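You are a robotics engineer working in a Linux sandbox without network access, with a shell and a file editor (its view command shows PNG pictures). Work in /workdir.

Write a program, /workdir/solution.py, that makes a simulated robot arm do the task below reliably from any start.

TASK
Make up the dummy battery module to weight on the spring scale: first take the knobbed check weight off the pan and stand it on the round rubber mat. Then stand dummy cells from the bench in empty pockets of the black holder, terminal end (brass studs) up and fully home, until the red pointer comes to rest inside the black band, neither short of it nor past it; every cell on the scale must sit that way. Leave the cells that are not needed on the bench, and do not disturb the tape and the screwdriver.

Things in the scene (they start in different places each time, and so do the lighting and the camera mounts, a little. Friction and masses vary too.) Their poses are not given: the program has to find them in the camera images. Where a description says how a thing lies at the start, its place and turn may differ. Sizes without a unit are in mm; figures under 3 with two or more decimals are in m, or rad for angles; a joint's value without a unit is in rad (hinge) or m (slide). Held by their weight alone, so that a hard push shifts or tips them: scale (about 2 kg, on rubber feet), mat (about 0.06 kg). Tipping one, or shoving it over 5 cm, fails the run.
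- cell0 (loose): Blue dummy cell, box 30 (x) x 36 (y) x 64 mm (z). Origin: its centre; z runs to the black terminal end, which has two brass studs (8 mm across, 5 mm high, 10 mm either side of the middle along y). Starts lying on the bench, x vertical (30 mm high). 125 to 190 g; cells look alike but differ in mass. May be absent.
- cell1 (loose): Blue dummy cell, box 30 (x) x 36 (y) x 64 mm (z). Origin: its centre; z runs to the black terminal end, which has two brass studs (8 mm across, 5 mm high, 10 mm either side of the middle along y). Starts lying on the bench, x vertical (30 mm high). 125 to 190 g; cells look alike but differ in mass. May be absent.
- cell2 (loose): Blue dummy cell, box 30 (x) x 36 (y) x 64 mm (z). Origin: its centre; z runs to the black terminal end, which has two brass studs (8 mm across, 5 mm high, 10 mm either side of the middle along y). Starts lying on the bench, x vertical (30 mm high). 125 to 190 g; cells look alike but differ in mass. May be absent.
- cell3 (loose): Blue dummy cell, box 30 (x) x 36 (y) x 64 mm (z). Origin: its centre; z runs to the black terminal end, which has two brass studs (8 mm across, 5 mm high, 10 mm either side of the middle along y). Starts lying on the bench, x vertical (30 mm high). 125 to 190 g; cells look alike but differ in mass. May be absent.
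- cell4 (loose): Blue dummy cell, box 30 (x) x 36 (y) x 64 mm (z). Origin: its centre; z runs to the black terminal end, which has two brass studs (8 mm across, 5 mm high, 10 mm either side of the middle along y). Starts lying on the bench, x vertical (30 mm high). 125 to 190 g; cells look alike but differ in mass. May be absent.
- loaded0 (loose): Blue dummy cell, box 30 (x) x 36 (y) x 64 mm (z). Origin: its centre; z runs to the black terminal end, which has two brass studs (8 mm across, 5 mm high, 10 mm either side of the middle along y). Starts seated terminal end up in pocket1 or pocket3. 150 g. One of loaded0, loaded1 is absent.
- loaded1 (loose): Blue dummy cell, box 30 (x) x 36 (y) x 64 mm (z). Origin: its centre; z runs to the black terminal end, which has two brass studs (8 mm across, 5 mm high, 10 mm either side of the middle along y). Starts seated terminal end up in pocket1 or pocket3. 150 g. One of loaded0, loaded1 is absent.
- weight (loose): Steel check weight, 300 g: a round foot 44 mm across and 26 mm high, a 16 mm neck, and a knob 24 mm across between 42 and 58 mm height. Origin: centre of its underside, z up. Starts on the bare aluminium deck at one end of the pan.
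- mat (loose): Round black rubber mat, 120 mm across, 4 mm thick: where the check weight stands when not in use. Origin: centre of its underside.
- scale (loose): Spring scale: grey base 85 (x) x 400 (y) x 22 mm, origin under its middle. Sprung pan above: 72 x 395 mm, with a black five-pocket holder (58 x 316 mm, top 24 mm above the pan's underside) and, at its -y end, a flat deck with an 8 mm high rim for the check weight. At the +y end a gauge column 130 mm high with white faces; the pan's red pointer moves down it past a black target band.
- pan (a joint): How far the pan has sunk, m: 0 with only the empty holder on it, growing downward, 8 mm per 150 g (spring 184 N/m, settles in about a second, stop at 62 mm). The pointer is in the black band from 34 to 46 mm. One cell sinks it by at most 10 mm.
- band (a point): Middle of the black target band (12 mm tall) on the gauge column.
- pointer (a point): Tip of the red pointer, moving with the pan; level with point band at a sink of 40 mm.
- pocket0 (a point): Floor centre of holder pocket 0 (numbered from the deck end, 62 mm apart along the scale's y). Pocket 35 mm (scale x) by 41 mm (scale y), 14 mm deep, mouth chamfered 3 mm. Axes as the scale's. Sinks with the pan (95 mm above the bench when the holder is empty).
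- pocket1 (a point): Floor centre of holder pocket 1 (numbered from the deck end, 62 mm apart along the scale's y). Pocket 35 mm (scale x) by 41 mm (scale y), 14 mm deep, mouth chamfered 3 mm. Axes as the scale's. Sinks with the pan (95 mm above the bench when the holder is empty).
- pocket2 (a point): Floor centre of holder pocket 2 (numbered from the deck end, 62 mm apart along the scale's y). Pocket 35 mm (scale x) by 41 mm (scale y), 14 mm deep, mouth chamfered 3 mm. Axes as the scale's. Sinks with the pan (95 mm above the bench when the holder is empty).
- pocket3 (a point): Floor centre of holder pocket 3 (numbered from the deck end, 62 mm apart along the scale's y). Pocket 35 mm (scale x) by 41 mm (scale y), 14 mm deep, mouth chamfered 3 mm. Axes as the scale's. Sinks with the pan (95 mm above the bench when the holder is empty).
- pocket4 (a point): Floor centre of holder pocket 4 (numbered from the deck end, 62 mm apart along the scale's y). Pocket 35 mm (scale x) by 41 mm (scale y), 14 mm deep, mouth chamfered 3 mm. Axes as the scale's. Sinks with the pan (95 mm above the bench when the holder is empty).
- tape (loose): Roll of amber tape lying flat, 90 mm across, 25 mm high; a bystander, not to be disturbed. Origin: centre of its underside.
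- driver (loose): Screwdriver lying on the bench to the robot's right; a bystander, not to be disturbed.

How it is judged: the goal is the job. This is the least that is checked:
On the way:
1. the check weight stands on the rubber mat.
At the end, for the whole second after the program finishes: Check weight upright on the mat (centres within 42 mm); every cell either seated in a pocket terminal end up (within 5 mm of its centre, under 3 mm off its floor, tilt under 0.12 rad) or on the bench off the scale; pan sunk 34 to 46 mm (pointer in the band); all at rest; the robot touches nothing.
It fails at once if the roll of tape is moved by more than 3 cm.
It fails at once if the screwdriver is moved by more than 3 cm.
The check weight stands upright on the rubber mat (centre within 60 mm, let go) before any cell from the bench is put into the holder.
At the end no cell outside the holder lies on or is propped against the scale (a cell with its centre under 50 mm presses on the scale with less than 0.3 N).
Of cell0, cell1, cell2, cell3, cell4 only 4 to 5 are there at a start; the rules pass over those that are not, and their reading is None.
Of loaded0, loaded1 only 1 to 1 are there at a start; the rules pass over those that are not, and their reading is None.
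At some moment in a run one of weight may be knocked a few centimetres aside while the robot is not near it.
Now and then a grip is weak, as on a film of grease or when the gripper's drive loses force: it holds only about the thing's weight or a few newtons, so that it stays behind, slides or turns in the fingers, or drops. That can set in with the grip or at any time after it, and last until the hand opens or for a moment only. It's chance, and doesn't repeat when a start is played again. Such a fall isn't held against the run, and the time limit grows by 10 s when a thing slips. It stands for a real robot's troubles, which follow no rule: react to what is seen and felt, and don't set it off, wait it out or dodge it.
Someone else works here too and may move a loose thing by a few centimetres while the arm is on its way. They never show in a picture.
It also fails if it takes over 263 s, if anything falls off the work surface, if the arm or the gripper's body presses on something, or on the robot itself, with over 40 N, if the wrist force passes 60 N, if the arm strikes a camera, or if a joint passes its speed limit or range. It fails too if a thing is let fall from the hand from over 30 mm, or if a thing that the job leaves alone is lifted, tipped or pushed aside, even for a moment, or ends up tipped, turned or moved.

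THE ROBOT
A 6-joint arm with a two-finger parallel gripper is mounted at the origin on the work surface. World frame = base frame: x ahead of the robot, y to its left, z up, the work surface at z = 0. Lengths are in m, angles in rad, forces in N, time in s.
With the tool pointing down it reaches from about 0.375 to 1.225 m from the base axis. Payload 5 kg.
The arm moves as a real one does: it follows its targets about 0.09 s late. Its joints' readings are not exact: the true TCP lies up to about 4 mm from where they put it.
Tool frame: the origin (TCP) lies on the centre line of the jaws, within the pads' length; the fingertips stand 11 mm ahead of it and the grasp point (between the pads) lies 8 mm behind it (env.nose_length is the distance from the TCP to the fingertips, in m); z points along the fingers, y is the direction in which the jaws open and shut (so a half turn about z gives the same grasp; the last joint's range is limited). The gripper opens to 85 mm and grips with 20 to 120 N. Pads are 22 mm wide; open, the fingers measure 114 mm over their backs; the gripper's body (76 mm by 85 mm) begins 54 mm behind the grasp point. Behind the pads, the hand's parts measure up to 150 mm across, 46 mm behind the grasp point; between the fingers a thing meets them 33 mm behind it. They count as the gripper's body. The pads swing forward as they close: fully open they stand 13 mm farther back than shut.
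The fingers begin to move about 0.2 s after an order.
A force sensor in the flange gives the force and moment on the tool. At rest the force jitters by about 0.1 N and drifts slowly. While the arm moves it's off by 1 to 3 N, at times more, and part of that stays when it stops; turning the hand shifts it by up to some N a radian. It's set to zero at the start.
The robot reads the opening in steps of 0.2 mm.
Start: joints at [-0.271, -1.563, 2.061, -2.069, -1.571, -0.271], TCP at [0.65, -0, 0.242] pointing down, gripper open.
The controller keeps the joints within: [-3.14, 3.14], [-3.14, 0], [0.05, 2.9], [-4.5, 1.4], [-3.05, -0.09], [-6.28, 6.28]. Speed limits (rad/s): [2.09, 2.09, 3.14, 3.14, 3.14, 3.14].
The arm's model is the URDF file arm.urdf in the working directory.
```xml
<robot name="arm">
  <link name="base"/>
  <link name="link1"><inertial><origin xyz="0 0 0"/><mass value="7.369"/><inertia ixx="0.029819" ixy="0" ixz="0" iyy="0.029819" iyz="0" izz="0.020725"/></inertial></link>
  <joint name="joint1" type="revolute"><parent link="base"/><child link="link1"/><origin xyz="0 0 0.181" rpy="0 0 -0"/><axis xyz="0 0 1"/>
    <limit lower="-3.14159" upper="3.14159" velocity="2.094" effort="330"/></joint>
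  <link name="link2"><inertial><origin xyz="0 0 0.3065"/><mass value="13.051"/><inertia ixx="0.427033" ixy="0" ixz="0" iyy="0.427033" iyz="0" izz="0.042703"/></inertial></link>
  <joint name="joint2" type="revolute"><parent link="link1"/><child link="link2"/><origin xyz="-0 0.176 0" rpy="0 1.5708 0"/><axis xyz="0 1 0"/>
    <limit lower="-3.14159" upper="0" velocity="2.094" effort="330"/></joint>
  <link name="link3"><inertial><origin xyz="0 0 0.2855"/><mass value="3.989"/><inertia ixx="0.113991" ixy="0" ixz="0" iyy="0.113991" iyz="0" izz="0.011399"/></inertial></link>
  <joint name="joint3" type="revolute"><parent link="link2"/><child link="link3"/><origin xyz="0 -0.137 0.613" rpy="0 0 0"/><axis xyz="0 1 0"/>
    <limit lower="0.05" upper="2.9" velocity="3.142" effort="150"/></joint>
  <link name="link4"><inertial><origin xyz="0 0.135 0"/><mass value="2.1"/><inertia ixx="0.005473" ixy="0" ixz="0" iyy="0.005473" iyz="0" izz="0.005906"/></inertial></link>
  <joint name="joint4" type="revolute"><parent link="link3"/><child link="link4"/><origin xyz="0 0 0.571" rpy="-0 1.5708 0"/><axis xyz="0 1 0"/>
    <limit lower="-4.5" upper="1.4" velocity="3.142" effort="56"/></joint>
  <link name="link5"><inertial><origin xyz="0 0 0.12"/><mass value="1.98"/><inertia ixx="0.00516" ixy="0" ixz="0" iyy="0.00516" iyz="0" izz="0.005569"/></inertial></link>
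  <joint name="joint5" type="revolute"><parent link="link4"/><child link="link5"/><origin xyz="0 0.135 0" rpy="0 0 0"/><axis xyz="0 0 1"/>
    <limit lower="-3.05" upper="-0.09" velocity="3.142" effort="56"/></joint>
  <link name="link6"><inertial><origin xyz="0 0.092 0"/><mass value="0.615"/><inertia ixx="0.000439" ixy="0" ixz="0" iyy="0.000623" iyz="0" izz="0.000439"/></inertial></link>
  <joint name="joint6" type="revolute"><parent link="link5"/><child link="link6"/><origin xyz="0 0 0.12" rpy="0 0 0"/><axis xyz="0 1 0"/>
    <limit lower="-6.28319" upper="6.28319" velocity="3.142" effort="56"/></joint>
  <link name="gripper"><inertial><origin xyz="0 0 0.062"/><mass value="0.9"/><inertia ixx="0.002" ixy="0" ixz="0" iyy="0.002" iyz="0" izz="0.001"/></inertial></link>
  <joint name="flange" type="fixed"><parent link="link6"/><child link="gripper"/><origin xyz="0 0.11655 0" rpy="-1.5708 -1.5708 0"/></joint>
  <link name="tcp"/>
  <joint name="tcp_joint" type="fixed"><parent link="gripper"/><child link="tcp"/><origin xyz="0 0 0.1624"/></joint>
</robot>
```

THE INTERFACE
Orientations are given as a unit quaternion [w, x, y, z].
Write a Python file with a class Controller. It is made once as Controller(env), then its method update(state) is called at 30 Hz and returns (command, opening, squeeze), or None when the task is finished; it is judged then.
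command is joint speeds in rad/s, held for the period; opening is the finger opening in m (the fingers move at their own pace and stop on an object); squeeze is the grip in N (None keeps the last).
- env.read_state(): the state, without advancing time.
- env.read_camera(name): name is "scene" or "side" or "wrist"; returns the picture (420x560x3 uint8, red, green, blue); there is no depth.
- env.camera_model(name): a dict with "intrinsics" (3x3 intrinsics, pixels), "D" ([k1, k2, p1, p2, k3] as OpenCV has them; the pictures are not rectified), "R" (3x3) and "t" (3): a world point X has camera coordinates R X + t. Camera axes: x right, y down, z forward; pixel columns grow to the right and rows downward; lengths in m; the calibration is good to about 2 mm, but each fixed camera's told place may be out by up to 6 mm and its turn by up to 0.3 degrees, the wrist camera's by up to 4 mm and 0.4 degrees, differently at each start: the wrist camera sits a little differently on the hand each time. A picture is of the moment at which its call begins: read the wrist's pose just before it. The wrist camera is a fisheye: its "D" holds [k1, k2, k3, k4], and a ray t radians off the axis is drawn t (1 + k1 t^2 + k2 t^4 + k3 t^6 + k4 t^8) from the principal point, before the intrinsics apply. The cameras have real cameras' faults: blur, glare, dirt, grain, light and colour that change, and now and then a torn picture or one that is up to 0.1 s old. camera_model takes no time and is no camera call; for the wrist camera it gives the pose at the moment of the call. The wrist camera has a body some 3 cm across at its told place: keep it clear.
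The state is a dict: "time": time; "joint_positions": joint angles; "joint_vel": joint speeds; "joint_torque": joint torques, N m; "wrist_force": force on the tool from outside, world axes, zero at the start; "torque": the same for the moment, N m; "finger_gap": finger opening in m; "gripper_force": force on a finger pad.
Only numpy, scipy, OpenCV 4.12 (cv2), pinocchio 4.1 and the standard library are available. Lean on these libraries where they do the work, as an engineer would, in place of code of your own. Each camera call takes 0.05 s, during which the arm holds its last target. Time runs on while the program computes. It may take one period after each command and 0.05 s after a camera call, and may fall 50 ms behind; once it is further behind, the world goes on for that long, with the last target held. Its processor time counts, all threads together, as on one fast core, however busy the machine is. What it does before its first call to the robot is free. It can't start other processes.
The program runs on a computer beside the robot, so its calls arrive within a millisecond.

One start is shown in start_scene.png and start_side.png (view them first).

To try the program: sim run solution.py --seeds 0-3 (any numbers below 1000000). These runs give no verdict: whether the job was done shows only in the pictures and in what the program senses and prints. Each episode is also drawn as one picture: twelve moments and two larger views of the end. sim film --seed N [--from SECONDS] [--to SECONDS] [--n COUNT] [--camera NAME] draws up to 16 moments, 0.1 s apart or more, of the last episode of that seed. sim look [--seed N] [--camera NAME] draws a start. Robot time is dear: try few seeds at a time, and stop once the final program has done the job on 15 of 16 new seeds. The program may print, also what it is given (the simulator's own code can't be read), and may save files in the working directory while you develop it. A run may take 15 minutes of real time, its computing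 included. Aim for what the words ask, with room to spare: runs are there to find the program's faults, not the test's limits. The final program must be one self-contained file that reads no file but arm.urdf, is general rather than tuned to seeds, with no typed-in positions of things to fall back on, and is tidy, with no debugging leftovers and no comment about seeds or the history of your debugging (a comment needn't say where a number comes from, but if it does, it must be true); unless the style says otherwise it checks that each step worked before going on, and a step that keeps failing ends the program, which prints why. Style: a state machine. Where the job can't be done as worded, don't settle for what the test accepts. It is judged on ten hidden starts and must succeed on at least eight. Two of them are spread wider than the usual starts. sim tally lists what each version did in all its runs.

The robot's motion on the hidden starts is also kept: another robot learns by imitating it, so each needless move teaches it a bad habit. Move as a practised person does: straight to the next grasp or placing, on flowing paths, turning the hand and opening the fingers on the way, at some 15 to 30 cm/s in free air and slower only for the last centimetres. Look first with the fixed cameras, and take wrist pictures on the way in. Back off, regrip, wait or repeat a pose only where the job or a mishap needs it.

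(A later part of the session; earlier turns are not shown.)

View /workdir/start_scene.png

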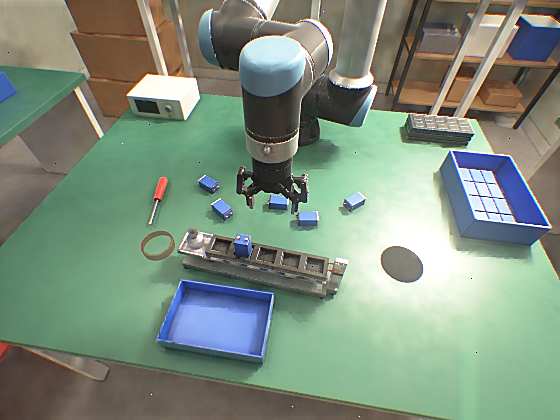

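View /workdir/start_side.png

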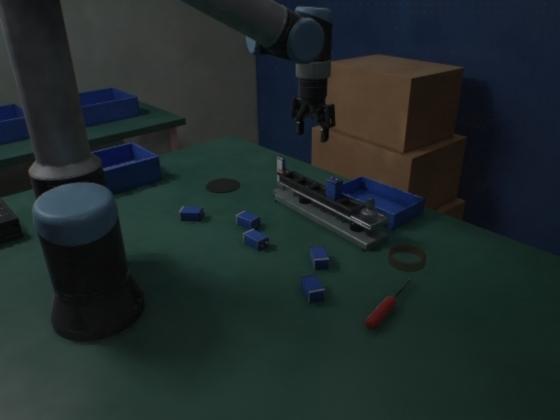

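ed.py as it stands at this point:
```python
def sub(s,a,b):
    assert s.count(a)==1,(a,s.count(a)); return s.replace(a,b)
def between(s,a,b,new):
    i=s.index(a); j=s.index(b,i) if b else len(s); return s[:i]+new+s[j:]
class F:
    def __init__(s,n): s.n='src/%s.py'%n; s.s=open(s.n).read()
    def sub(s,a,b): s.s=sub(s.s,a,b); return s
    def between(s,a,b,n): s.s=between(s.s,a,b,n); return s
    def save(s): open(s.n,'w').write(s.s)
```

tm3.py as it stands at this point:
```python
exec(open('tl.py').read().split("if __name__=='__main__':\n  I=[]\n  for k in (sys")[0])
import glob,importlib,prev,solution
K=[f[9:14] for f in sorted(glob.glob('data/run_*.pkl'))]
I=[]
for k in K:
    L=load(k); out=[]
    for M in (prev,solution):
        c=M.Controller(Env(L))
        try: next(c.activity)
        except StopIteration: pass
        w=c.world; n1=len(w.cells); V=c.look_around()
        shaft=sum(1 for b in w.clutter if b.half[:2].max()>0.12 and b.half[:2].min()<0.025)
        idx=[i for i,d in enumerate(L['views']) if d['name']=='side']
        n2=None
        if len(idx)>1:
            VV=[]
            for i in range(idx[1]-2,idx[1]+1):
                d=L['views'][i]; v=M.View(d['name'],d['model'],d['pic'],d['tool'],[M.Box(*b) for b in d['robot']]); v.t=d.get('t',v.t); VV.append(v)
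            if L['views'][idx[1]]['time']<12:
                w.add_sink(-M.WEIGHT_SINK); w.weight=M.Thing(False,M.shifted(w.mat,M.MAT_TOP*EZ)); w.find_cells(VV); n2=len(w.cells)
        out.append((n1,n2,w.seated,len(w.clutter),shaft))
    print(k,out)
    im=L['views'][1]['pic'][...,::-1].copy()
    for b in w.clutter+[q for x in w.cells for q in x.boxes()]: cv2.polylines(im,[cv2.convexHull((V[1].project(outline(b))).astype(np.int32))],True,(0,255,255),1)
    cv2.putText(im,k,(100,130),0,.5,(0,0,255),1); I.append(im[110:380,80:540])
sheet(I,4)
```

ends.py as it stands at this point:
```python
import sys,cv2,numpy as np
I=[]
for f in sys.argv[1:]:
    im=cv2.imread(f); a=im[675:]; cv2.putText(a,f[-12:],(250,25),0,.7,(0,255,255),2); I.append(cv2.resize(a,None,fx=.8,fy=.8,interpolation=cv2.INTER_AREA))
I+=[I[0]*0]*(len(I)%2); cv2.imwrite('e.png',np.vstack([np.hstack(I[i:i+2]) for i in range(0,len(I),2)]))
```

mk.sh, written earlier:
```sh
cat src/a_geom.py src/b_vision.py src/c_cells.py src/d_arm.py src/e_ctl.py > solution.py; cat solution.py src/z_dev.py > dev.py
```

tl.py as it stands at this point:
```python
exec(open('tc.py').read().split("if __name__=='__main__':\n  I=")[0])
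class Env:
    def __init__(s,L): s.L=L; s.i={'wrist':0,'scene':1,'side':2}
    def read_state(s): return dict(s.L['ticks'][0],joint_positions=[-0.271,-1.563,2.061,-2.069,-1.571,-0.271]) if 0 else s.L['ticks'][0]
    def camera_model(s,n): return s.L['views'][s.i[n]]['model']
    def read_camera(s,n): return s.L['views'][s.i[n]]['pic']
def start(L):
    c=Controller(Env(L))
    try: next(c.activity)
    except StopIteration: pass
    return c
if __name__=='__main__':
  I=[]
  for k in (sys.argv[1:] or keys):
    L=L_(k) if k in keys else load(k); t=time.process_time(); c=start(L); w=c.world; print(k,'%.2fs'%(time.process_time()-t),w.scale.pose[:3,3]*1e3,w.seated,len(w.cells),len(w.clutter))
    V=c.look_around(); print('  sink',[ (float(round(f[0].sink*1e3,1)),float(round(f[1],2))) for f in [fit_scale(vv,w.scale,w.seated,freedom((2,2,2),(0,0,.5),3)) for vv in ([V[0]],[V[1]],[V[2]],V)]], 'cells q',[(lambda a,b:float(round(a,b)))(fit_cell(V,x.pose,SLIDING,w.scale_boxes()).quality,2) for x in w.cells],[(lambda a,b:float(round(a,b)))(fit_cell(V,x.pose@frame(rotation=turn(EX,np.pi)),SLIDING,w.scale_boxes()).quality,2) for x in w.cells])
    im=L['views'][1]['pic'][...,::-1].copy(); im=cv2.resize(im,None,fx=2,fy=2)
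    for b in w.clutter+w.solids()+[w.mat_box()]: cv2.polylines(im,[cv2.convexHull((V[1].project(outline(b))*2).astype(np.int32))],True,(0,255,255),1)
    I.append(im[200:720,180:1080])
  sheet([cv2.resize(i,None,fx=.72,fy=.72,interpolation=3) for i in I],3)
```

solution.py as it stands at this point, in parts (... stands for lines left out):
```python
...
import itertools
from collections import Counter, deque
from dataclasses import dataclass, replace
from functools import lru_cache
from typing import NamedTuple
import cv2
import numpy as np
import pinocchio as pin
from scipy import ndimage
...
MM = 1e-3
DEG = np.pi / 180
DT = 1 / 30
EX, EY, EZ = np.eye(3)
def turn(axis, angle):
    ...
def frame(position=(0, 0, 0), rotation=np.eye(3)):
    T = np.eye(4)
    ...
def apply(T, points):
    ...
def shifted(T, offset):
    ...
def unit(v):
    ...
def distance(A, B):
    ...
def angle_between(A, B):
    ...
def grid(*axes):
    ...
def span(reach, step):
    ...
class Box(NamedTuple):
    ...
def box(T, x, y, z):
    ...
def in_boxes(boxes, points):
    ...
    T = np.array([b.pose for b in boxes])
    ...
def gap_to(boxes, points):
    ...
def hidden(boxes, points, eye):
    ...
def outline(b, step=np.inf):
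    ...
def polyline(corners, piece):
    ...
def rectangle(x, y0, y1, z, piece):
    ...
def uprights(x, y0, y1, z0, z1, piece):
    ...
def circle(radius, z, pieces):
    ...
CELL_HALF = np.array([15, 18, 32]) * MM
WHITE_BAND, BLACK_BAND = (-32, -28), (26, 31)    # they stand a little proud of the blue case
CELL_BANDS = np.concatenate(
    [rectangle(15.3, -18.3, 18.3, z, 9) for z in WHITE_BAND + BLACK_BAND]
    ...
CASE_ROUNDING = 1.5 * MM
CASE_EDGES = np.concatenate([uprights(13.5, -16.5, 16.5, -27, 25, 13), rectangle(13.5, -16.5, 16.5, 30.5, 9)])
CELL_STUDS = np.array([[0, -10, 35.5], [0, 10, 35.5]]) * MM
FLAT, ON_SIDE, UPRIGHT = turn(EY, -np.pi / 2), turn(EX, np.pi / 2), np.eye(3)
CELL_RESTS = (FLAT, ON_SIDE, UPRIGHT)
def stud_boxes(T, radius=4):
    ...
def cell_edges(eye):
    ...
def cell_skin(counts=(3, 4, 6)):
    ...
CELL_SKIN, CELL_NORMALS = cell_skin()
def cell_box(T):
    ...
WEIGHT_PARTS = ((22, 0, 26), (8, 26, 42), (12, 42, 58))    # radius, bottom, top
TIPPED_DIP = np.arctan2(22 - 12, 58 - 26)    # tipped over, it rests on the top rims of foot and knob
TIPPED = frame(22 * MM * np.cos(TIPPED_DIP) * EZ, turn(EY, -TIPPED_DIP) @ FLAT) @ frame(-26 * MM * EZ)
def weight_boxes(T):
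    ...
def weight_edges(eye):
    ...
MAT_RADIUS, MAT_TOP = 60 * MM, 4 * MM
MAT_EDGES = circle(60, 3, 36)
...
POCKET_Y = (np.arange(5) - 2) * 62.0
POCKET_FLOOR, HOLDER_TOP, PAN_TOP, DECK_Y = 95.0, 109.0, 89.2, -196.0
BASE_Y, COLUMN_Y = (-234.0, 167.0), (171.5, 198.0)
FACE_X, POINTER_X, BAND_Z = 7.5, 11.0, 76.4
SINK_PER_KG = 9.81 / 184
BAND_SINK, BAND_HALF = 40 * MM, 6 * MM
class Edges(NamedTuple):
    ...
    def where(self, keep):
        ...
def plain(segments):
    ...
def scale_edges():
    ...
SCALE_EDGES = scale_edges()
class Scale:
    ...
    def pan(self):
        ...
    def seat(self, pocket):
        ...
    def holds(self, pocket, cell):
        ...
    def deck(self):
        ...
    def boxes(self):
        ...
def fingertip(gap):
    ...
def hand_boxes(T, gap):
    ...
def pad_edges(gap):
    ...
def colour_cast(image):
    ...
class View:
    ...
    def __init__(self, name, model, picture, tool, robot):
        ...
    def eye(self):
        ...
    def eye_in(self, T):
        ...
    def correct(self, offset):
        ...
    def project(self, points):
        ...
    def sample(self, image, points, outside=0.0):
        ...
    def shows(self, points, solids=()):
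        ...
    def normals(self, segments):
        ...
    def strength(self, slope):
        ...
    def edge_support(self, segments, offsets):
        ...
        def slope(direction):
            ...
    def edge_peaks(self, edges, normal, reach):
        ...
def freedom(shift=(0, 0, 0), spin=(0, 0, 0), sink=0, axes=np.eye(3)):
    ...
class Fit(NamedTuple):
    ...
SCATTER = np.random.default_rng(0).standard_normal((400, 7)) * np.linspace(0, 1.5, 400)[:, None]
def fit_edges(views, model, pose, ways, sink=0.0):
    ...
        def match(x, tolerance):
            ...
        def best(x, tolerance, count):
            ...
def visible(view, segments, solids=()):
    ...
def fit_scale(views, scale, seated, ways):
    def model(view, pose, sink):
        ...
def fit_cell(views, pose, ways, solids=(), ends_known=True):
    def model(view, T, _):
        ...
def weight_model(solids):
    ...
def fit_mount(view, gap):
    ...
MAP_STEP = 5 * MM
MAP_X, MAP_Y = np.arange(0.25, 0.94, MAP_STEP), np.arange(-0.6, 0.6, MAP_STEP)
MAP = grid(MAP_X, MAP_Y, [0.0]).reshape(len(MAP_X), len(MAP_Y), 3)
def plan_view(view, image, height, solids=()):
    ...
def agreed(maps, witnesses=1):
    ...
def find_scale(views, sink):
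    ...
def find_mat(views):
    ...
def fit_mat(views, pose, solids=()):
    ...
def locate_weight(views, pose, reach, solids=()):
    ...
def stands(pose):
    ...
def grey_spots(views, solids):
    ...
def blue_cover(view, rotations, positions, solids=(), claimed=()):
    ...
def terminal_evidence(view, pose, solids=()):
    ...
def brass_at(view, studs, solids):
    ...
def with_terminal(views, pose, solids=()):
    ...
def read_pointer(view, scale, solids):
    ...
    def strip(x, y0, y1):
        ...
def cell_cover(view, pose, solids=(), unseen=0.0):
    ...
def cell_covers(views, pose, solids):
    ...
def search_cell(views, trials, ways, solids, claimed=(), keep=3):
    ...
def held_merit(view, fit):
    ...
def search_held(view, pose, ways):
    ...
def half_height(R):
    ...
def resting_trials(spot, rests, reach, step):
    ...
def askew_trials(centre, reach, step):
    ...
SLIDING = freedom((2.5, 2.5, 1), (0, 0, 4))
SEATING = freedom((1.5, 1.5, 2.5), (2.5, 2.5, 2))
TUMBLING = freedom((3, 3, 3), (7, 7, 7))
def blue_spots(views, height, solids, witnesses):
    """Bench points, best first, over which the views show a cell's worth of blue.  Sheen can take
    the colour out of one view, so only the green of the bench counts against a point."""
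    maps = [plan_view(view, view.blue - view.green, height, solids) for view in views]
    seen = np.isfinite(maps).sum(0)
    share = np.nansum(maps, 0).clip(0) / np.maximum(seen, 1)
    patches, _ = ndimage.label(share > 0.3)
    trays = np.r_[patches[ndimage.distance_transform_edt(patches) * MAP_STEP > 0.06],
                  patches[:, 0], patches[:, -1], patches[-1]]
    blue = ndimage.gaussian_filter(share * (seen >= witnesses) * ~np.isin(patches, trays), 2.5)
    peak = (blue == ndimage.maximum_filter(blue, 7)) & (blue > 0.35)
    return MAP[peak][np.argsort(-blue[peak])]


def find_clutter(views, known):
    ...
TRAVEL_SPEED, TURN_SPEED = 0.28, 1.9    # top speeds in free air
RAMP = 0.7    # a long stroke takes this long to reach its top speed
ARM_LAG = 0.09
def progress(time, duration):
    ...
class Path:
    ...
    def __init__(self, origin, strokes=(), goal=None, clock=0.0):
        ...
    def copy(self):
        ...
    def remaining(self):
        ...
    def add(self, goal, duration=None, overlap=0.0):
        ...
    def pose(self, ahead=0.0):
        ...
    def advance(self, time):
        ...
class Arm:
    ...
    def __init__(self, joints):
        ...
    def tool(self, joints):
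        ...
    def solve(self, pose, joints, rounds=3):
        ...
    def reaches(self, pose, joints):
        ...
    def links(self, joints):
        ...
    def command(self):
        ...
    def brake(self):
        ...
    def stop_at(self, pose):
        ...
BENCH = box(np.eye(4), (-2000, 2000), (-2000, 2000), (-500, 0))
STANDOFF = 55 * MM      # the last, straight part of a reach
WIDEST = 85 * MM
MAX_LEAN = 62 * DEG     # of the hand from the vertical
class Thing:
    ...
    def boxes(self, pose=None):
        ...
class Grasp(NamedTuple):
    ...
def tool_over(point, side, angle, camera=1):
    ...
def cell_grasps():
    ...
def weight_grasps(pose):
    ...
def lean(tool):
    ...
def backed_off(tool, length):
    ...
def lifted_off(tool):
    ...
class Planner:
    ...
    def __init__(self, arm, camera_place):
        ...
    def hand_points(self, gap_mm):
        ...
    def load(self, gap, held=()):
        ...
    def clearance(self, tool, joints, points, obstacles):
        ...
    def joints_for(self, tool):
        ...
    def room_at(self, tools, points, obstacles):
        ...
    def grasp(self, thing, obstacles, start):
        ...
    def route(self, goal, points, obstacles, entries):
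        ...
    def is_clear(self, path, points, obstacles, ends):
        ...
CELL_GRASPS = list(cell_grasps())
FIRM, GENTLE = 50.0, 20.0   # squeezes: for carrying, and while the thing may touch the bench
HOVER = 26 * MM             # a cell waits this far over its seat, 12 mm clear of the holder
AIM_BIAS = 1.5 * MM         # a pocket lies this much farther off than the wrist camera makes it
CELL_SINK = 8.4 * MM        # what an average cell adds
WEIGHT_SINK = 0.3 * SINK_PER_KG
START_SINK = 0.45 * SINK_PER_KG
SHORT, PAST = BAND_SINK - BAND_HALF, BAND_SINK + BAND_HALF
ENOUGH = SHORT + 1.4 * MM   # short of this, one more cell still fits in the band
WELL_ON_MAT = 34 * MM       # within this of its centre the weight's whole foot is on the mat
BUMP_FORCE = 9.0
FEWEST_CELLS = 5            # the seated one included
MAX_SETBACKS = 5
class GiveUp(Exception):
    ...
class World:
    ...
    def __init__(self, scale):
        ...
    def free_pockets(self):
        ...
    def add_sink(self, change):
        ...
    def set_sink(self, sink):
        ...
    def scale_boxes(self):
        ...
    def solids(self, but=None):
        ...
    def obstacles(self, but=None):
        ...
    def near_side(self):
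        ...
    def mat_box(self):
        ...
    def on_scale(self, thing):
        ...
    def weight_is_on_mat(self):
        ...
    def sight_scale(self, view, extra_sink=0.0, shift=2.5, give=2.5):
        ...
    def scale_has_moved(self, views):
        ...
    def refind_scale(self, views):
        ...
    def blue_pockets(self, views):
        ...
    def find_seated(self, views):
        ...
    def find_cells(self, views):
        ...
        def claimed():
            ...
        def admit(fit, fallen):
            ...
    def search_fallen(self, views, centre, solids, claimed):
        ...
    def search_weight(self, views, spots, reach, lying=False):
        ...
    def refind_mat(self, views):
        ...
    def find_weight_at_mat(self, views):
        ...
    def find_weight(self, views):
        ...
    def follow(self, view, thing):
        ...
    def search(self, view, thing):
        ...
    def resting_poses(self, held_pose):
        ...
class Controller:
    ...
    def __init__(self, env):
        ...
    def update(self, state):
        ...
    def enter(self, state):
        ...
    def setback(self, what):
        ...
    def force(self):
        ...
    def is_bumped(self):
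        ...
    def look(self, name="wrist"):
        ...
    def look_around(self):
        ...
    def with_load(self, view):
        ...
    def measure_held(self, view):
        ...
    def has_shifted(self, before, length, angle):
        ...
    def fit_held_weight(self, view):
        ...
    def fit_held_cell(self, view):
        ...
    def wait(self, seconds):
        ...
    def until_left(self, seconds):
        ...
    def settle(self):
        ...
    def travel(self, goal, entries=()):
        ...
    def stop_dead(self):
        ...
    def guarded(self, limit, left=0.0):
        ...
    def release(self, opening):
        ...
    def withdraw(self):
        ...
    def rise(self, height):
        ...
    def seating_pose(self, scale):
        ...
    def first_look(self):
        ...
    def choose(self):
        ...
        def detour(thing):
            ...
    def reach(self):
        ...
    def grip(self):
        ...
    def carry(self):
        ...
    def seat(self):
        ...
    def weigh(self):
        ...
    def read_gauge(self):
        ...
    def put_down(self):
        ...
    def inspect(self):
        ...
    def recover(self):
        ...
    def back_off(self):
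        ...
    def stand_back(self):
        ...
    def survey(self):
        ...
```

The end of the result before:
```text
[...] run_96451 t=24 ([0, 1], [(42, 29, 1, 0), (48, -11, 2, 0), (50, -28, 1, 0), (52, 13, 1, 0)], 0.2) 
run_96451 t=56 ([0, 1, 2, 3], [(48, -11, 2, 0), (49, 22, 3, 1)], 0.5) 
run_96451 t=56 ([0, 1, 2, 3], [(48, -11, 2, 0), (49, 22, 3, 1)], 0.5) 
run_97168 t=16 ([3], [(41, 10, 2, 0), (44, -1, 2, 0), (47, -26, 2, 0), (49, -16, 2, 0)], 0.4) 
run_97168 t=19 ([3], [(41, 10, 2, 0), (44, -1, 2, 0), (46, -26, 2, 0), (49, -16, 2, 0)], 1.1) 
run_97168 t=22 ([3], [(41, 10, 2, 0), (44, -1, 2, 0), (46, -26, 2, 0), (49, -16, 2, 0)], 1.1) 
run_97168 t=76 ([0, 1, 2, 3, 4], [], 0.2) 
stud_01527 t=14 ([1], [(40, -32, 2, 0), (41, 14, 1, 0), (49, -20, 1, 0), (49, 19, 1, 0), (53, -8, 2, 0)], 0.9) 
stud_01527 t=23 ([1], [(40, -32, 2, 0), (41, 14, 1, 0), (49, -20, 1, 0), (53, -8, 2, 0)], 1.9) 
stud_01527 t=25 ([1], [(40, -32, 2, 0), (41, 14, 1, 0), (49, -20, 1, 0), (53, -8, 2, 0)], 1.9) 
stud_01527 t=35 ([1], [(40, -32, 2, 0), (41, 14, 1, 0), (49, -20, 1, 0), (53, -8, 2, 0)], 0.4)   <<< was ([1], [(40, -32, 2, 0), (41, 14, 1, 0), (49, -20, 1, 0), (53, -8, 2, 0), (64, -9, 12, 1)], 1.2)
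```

```bash
cd /workdir && cat > tm6.py <<'E'
exec(open('tl.py').read().split("if __name__=='__main__':\n  I=[]\n  for k in (sys")[0])
import prev,solution
I=[]
for k,T in (('01527',35),('96451',15),('05210',31)):
    L=load(k); j=[i for i,d in enumerate(L['views']) if d['name']=='side' and abs(d['time']-T)<1][0]
    c=start(L); w=c.world; VV=[view(L,i) for i in range(j-2,j+1)]
    w.weight=Thing(False,shifted(w.mat,MAT_TOP*EZ)); w.seated=[]; w.refind_scale(VV); w.find_seated(VV)
    h=HOLDER_TOP*MM-w.scale.sink+.016; S=w.solids()+w.clutter
    print(k,h,[ (M.blue_spots(VV,h,S,2)[:8,:2]*1e3).tolist() for M in (prev,solution)])
    maps=[plan_view(v,v.blue-v.green,h,S) for v in VV]; seen=np.isfinite(maps).sum(0); share=np.nansum(maps,0).clip(0)/np.maximum(seen,1)
    I.append(np.hstack([cv2.resize((np.dstack([share,share*(seen>1),share>.3])*255).astype(np.uint8),(560,420))]+[L['views'][i]['pic'][...,::-1] for i in (j-2,j)]))
cv2.imwrite('z.png',np.vstack(I))
E
python3 tm6.py
```

View /workdir/z.png

```text
01527 0.09968230736972947 [[[635.0000000000003, -89.99999999999953], [790.0000000000005, -94.99999999999953], [795.0000000000005, -144.99999999999957], [790.0000000000005, -64.9999999999995]], []]
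96451 0.11784926226361714 [[[625.0000000000003, -59.999999999999496], [545.0000000000002, 535.0000000000011], [650.0000000000003, -139.99999999999957]], []]
05210 0.10212131660929634 [[[795.0000000000005, -79.99999999999952], [575.0000000000003, 80.00000000000063], [585.0000000000003, -74.99999999999952], [585.0000000000003, -9.999999999999453]], [[580.0000000000003, 80.00000000000063]]]
```

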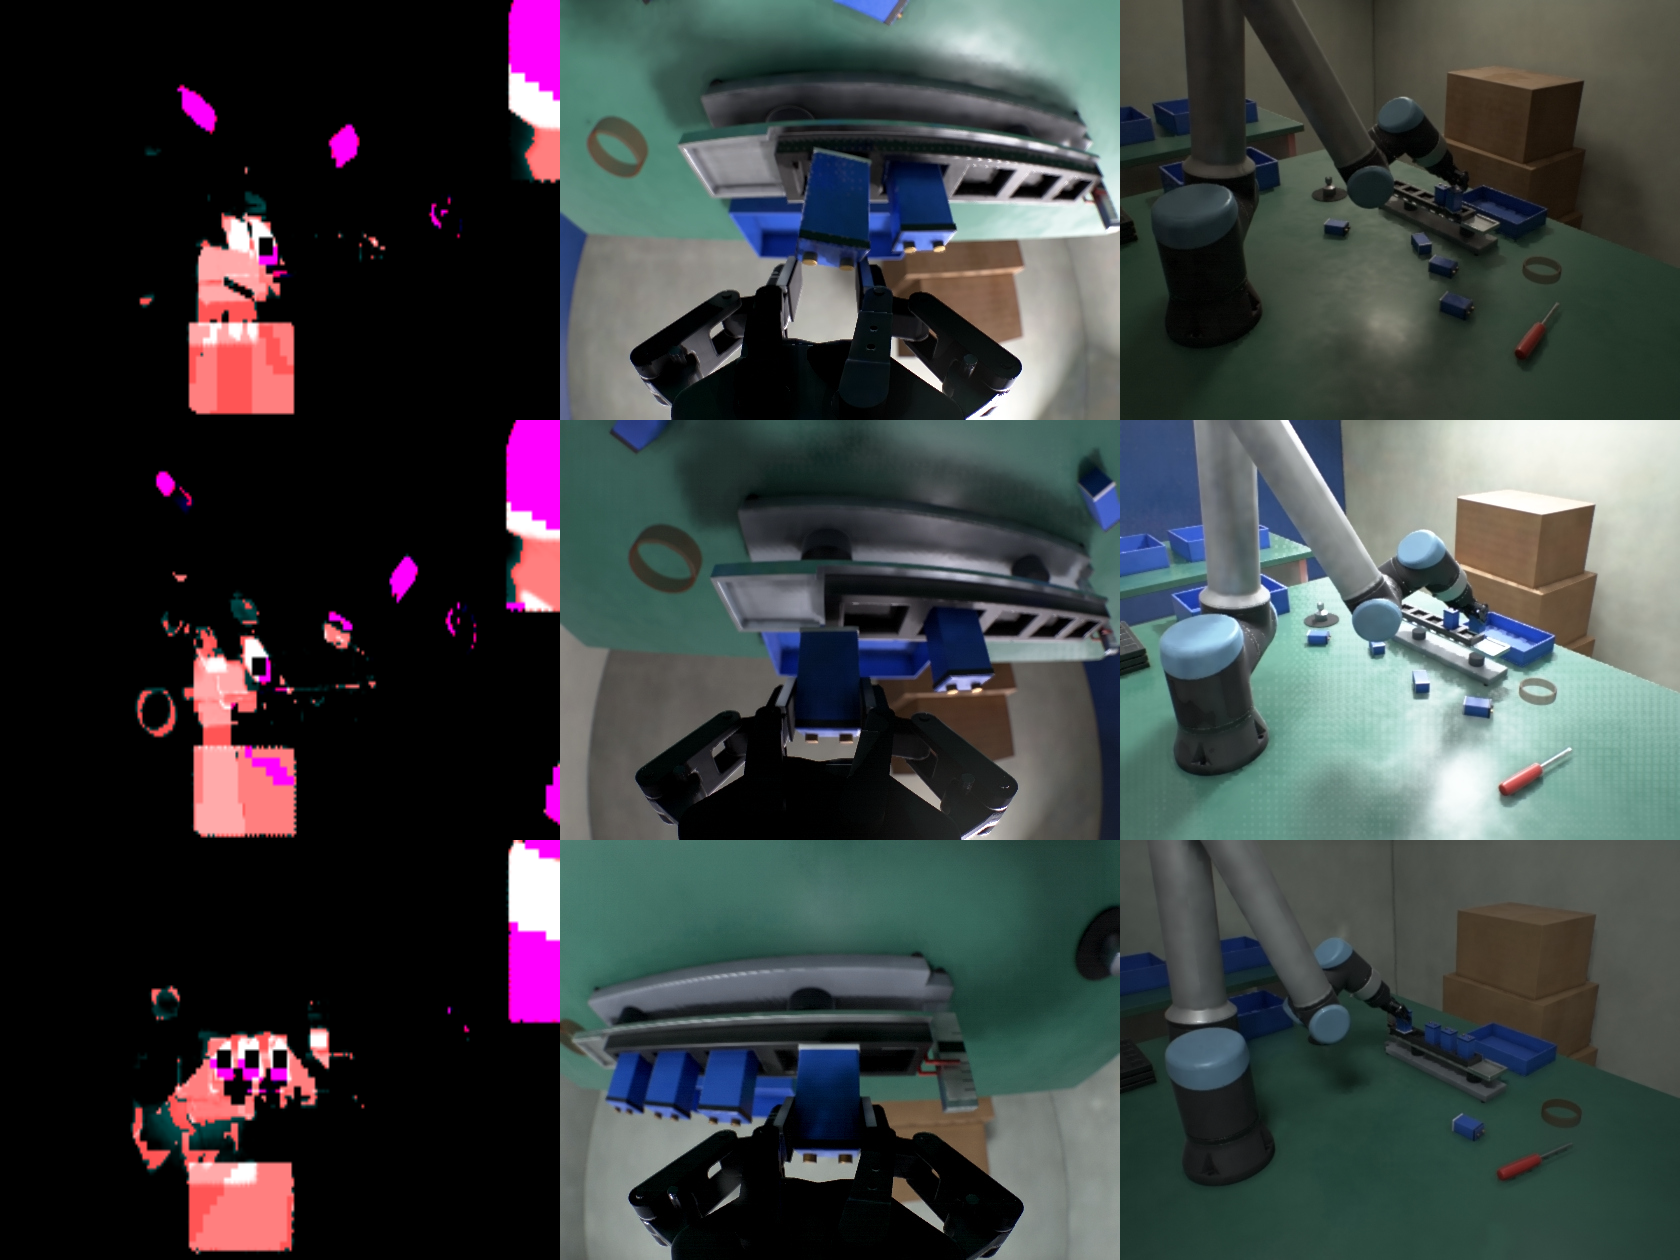

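```bash
cd /workdir && cat > p27.py <<'E'
from ed import F
F('c_cells').sub("ndimage.label(share > 0.3)","ndimage.label(np.nansum(np.clip(maps, 0, 1), 0) > 0.55 * seen)").sub("(blue > 0.35)\n","(blue > 0.4)\n").save()
E
python3 p27.py && sh mk.sh && python3 tm6.py && python3 tm3.py | awk '{print}' && timeout 2500 python3 tm5.py > r5.txt; grep "<<<" r5.txt; awk '{print $(NF)}' r5.txt | sort | tail -3; python3 -m pyflakes solution.py; awk 'length>120' solution.py
```

```text
01527 0.09968230736972947 [[[635.0000000000003, -89.99999999999953], [790.0000000000005, -94.99999999999953], [795.0000000000005, -144.99999999999957], [790.0000000000005, -64.9999999999995]], [[640.0000000000003, -89.99999999999953], [790.0000000000005, -94.99999999999953], [795.0000000000005, -144.99999999999957], [685.0000000000003, -144.99999999999957], [725.0000000000005, -144.99999999999957]]]
96451 0.11784926226361714 [[[625.0000000000003, -59.999999999999496], [545.0000000000002, 535.0000000000011], [650.0000000000003, -139.99999999999957]], [[660.0000000000003, -139.99999999999957], [625.0000000000003, -59.999999999999496], [885.0000000000006, -129.99999999999957], [545.0000000000002, 535.0000000000011]]]
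05210 0.10212131660929634 [[[795.0000000000005, -79.99999999999952], [575.0000000000003, 80.00000000000063], [585.0000000000003, -74.99999999999952], [585.0000000000003, -9.999999999999453]], [[795.0000000000005, -84.99999999999952], [580.0000000000003, 80.00000000000063], [585.0000000000003, -79.99999999999952], [790.0000000000005, -159.99999999999957], [585.0000000000003, -14.999999999999458]]]
01527 [(5, 5, [1], 4, 1), (5, 5, [1], 4, 1)]
05210 [(4, 4, [1], 4, 1), (4, 4, [1], 4, 1)]
05376 [(4, 4, [1], 5, 1), (4, 4, [1], 5, 1)]
08766 [(5, 5, [1], 4, 1), (5, 5, [1], 4, 1)]
17278 [(5, 5, [1], 4, 1), (5, 5, [1], 4, 1)]
18891 [(4, 4, [1], 5, 1), (5, 5, [1], 4, 1)]
23083 [(4, 4, [1], 4, 1), (4, 4, [1], 4, 1)]
24339 [(5, 5, [1], 6, 1), (5, 5, [1], 6, 1)]
25262 [(5, 5, [1], 4, 1), (5, 5, [1], 4, 1)]
26462 [(4, 4, [3], 4, 1), (4, 4, [3], 4, 1)]
29609 [(5, 5, [1], 3, 1), (5, 5, [1], 3, 1)]
36579 [(4, 4, [1], 4, 1), (4, 4, [1], 4, 1)]
42936 [(4, 4, [3], 4, 1), (4, 4, [3], 4, 1)]
45057 [(5, 5, [1], 4, 1), (5, 5, [1], 4, 1)]
48104 [(4, 4, [3], 4, 1), (4, 4, [3], 4, 1)]
57138 [(5, 5, [3], 4, 1), (5, 5, [3], 4, 1)]
63188 [(5, 4, [1], 5, 1), (5, 5, [1], 5, 1)]
85224 [(4, 4, [1], 4, 1), (4, 4, [1], 4, 1)]
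89822 [(5, 5, [3], 4, 1), (5, 5, [3], 4, 1)]
90269 [(4, 3, [3], 9, 0), (4, 4, [3], 8, 1)]
96451 [(5, 5, [1], 6, 1), (5, 5, [1], 6, 1)]
97168 [(5, 5, [3], 4, 1), (5, 5, [3], 4, 1)]
run_18891 t=41 ([0, 1, 2, 3, 4], [(45, -31, 1, 0)], 0.3)   <<< was ([0, 1, 2, 3, 4], [], 0.3)
run_18891 t=48 ([0, 1, 2, 3, 4], [(45, -31, 1, 0)], 1.0)   <<< was ([0, 1, 2, 3, 4], [], 0.2)
run_18891 t=48 ([0, 1, 2, 3, 4], [(45, -31, 1, 0)], 0.2)   <<< was ([0, 1, 2, 3, 4], [], 0.2)
3.8)
4.0)
4.2)
```

```bash
cd /workdir && md5sum solution.py && sim run solution.py --seeds 200-203 | tee o.txt && python3 ends.py $(grep -o '/workdir/pics/[^ ]*' o.txt)
```

View /workdir/e.png

```text
94e875aedb354a4b1db3d99431904c86  solution.py
seed 200: ran (42.78 s, 1.18 s of it while the program computed)
  peaks (forces smoothed over 0.04 s; joint_speed as a share of its limit): {'wrist_N': 14.57, 'joint_speed': 0.69}
  printed:
    Done: 5 cells seated, pointer at 40.9 mm.
seed 201: ran (49.11 s, 1.23 s of it while the program computed)
  peaks (forces smoothed over 0.04 s; joint_speed as a share of its limit): {'wrist_N': 13.25, 'joint_speed': 0.69}; upsets: ['weight knocked at 39.6 s']
  printed:
    40.5 s: the weight had been knocked aside
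    Done: 5 cells seated, pointer at 38.8 mm.
seed 202: ran (41.79 s, 1.27 s of it while the program computed)
  peaks (forces smoothed over 0.04 s; joint_speed as a share of its limit): {'wrist_N': 8.58, 'joint_speed': 0.68}; upsets: ['weight knocked at 19.8 s']
  printed:
    Done: 5 cells seated, pointer at 39.2 mm.
seed 203: ran (55.43 s, 1.0 s of it while the program computed)
  peaks (forces smoothed over 0.04 s; joint_speed as a share of its limit): {'wrist_N': 12.45, 'joint_speed': 0.69}; upsets: ['mat was moved 23 mm at 6.3 s', 'weight knocked at 24.0 s']
  printed:
    38.8 s: a cell had to be put down on the bench
    47.0 s: the weight had been knocked aside
    Done: 5 cells seated, pointer at 37.7 mm.
seed 200 drawn, picture: /workdir/pics/film_56_200.png
seed 201 drawn, picture: /workdir/pics/film_56_201.png
seed 202 drawn, picture: /workdir/pics/film_56_202.png
seed 203 drawn, picture: /workdir/pics/film_56_203.png
4 run
```

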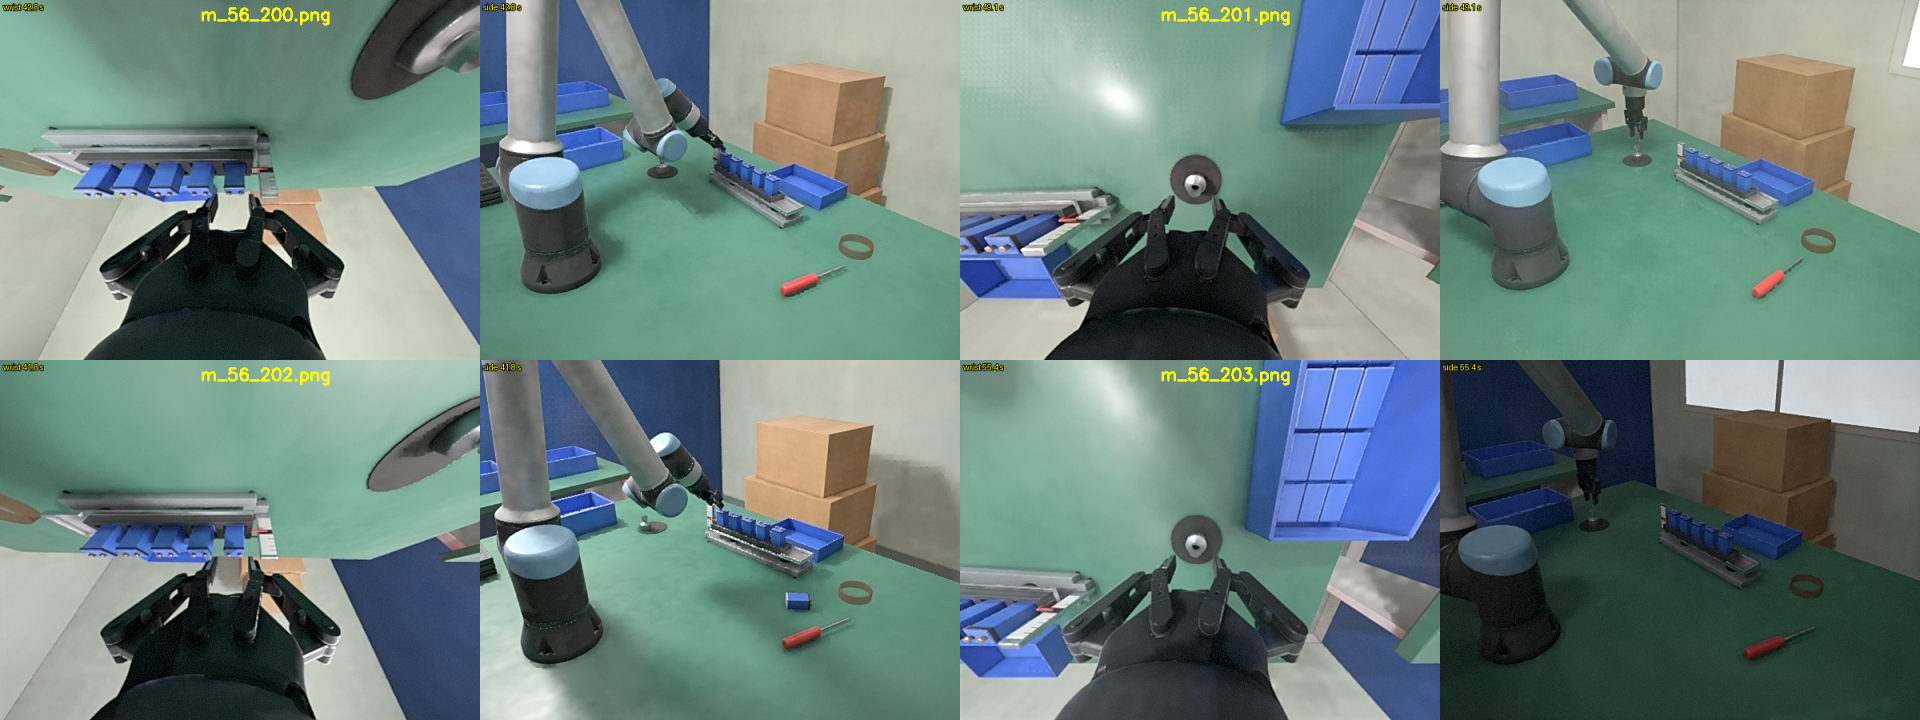

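```bash
cd /workdir && sim run solution.py --seeds 204-207 | tee o.txt && python3 ends.py $(grep -o '/workdir/pics/[^ ]*' o.txt)
```

View /workdir/e.png

```text
seed 204: ran (43.08 s, 1.06 s of it while the program computed)
  peaks (forces smoothed over 0.04 s; joint_speed as a share of its limit): {'wrist_N': 9.01, 'joint_speed': 0.64}
  printed:
    Done: 5 cells seated, pointer at 38.5 mm.
seed 205: ran (42.86 s, 1.11 s of it while the program computed)
  peaks (forces smoothed over 0.04 s; joint_speed as a share of its limit): {'wrist_N': 8.8, 'joint_speed': 0.69}; upsets: ['mat was moved 21 mm at 6.2 s']
  printed:
    Done: 5 cells seated, pointer at 40.5 mm.
seed 206: ran (41.57 s, 0.98 s of it while the program computed)
  peaks (forces smoothed over 0.04 s; joint_speed as a share of its limit): {'wrist_N': 13.03, 'joint_speed': 0.69}; upsets: ['mat was moved 22 mm at 6.2 s']
  printed:
    Done: 5 cells seated, pointer at 40.2 mm.
seed 207: ran (58.62 s, 1.38 s of it while the program computed)
  peaks (forces smoothed over 0.04 s; joint_speed as a share of its limit): {'wrist_N': 15.18, 'joint_speed': 0.69}; upsets: ['mat was moved 16 mm at 6.0 s', 'weight knocked at 13.1 s']
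  printed:
    28.3 s: a thing slipped from the fingers
    41.9 s: a cell had to be put down on the bench
    50.3 s: the weight had been knocked aside
    Done: 5 cells seated, pointer at 37.8 mm.
seed 204 drawn, picture: /workdir/pics/film_60_204.png
seed 205 drawn, picture: /workdir/pics/film_60_205.png
seed 206 drawn, picture: /workdir/pics/film_60_206.png
seed 207 drawn, picture: /workdir/pics/film_60_207.png
4 run
```

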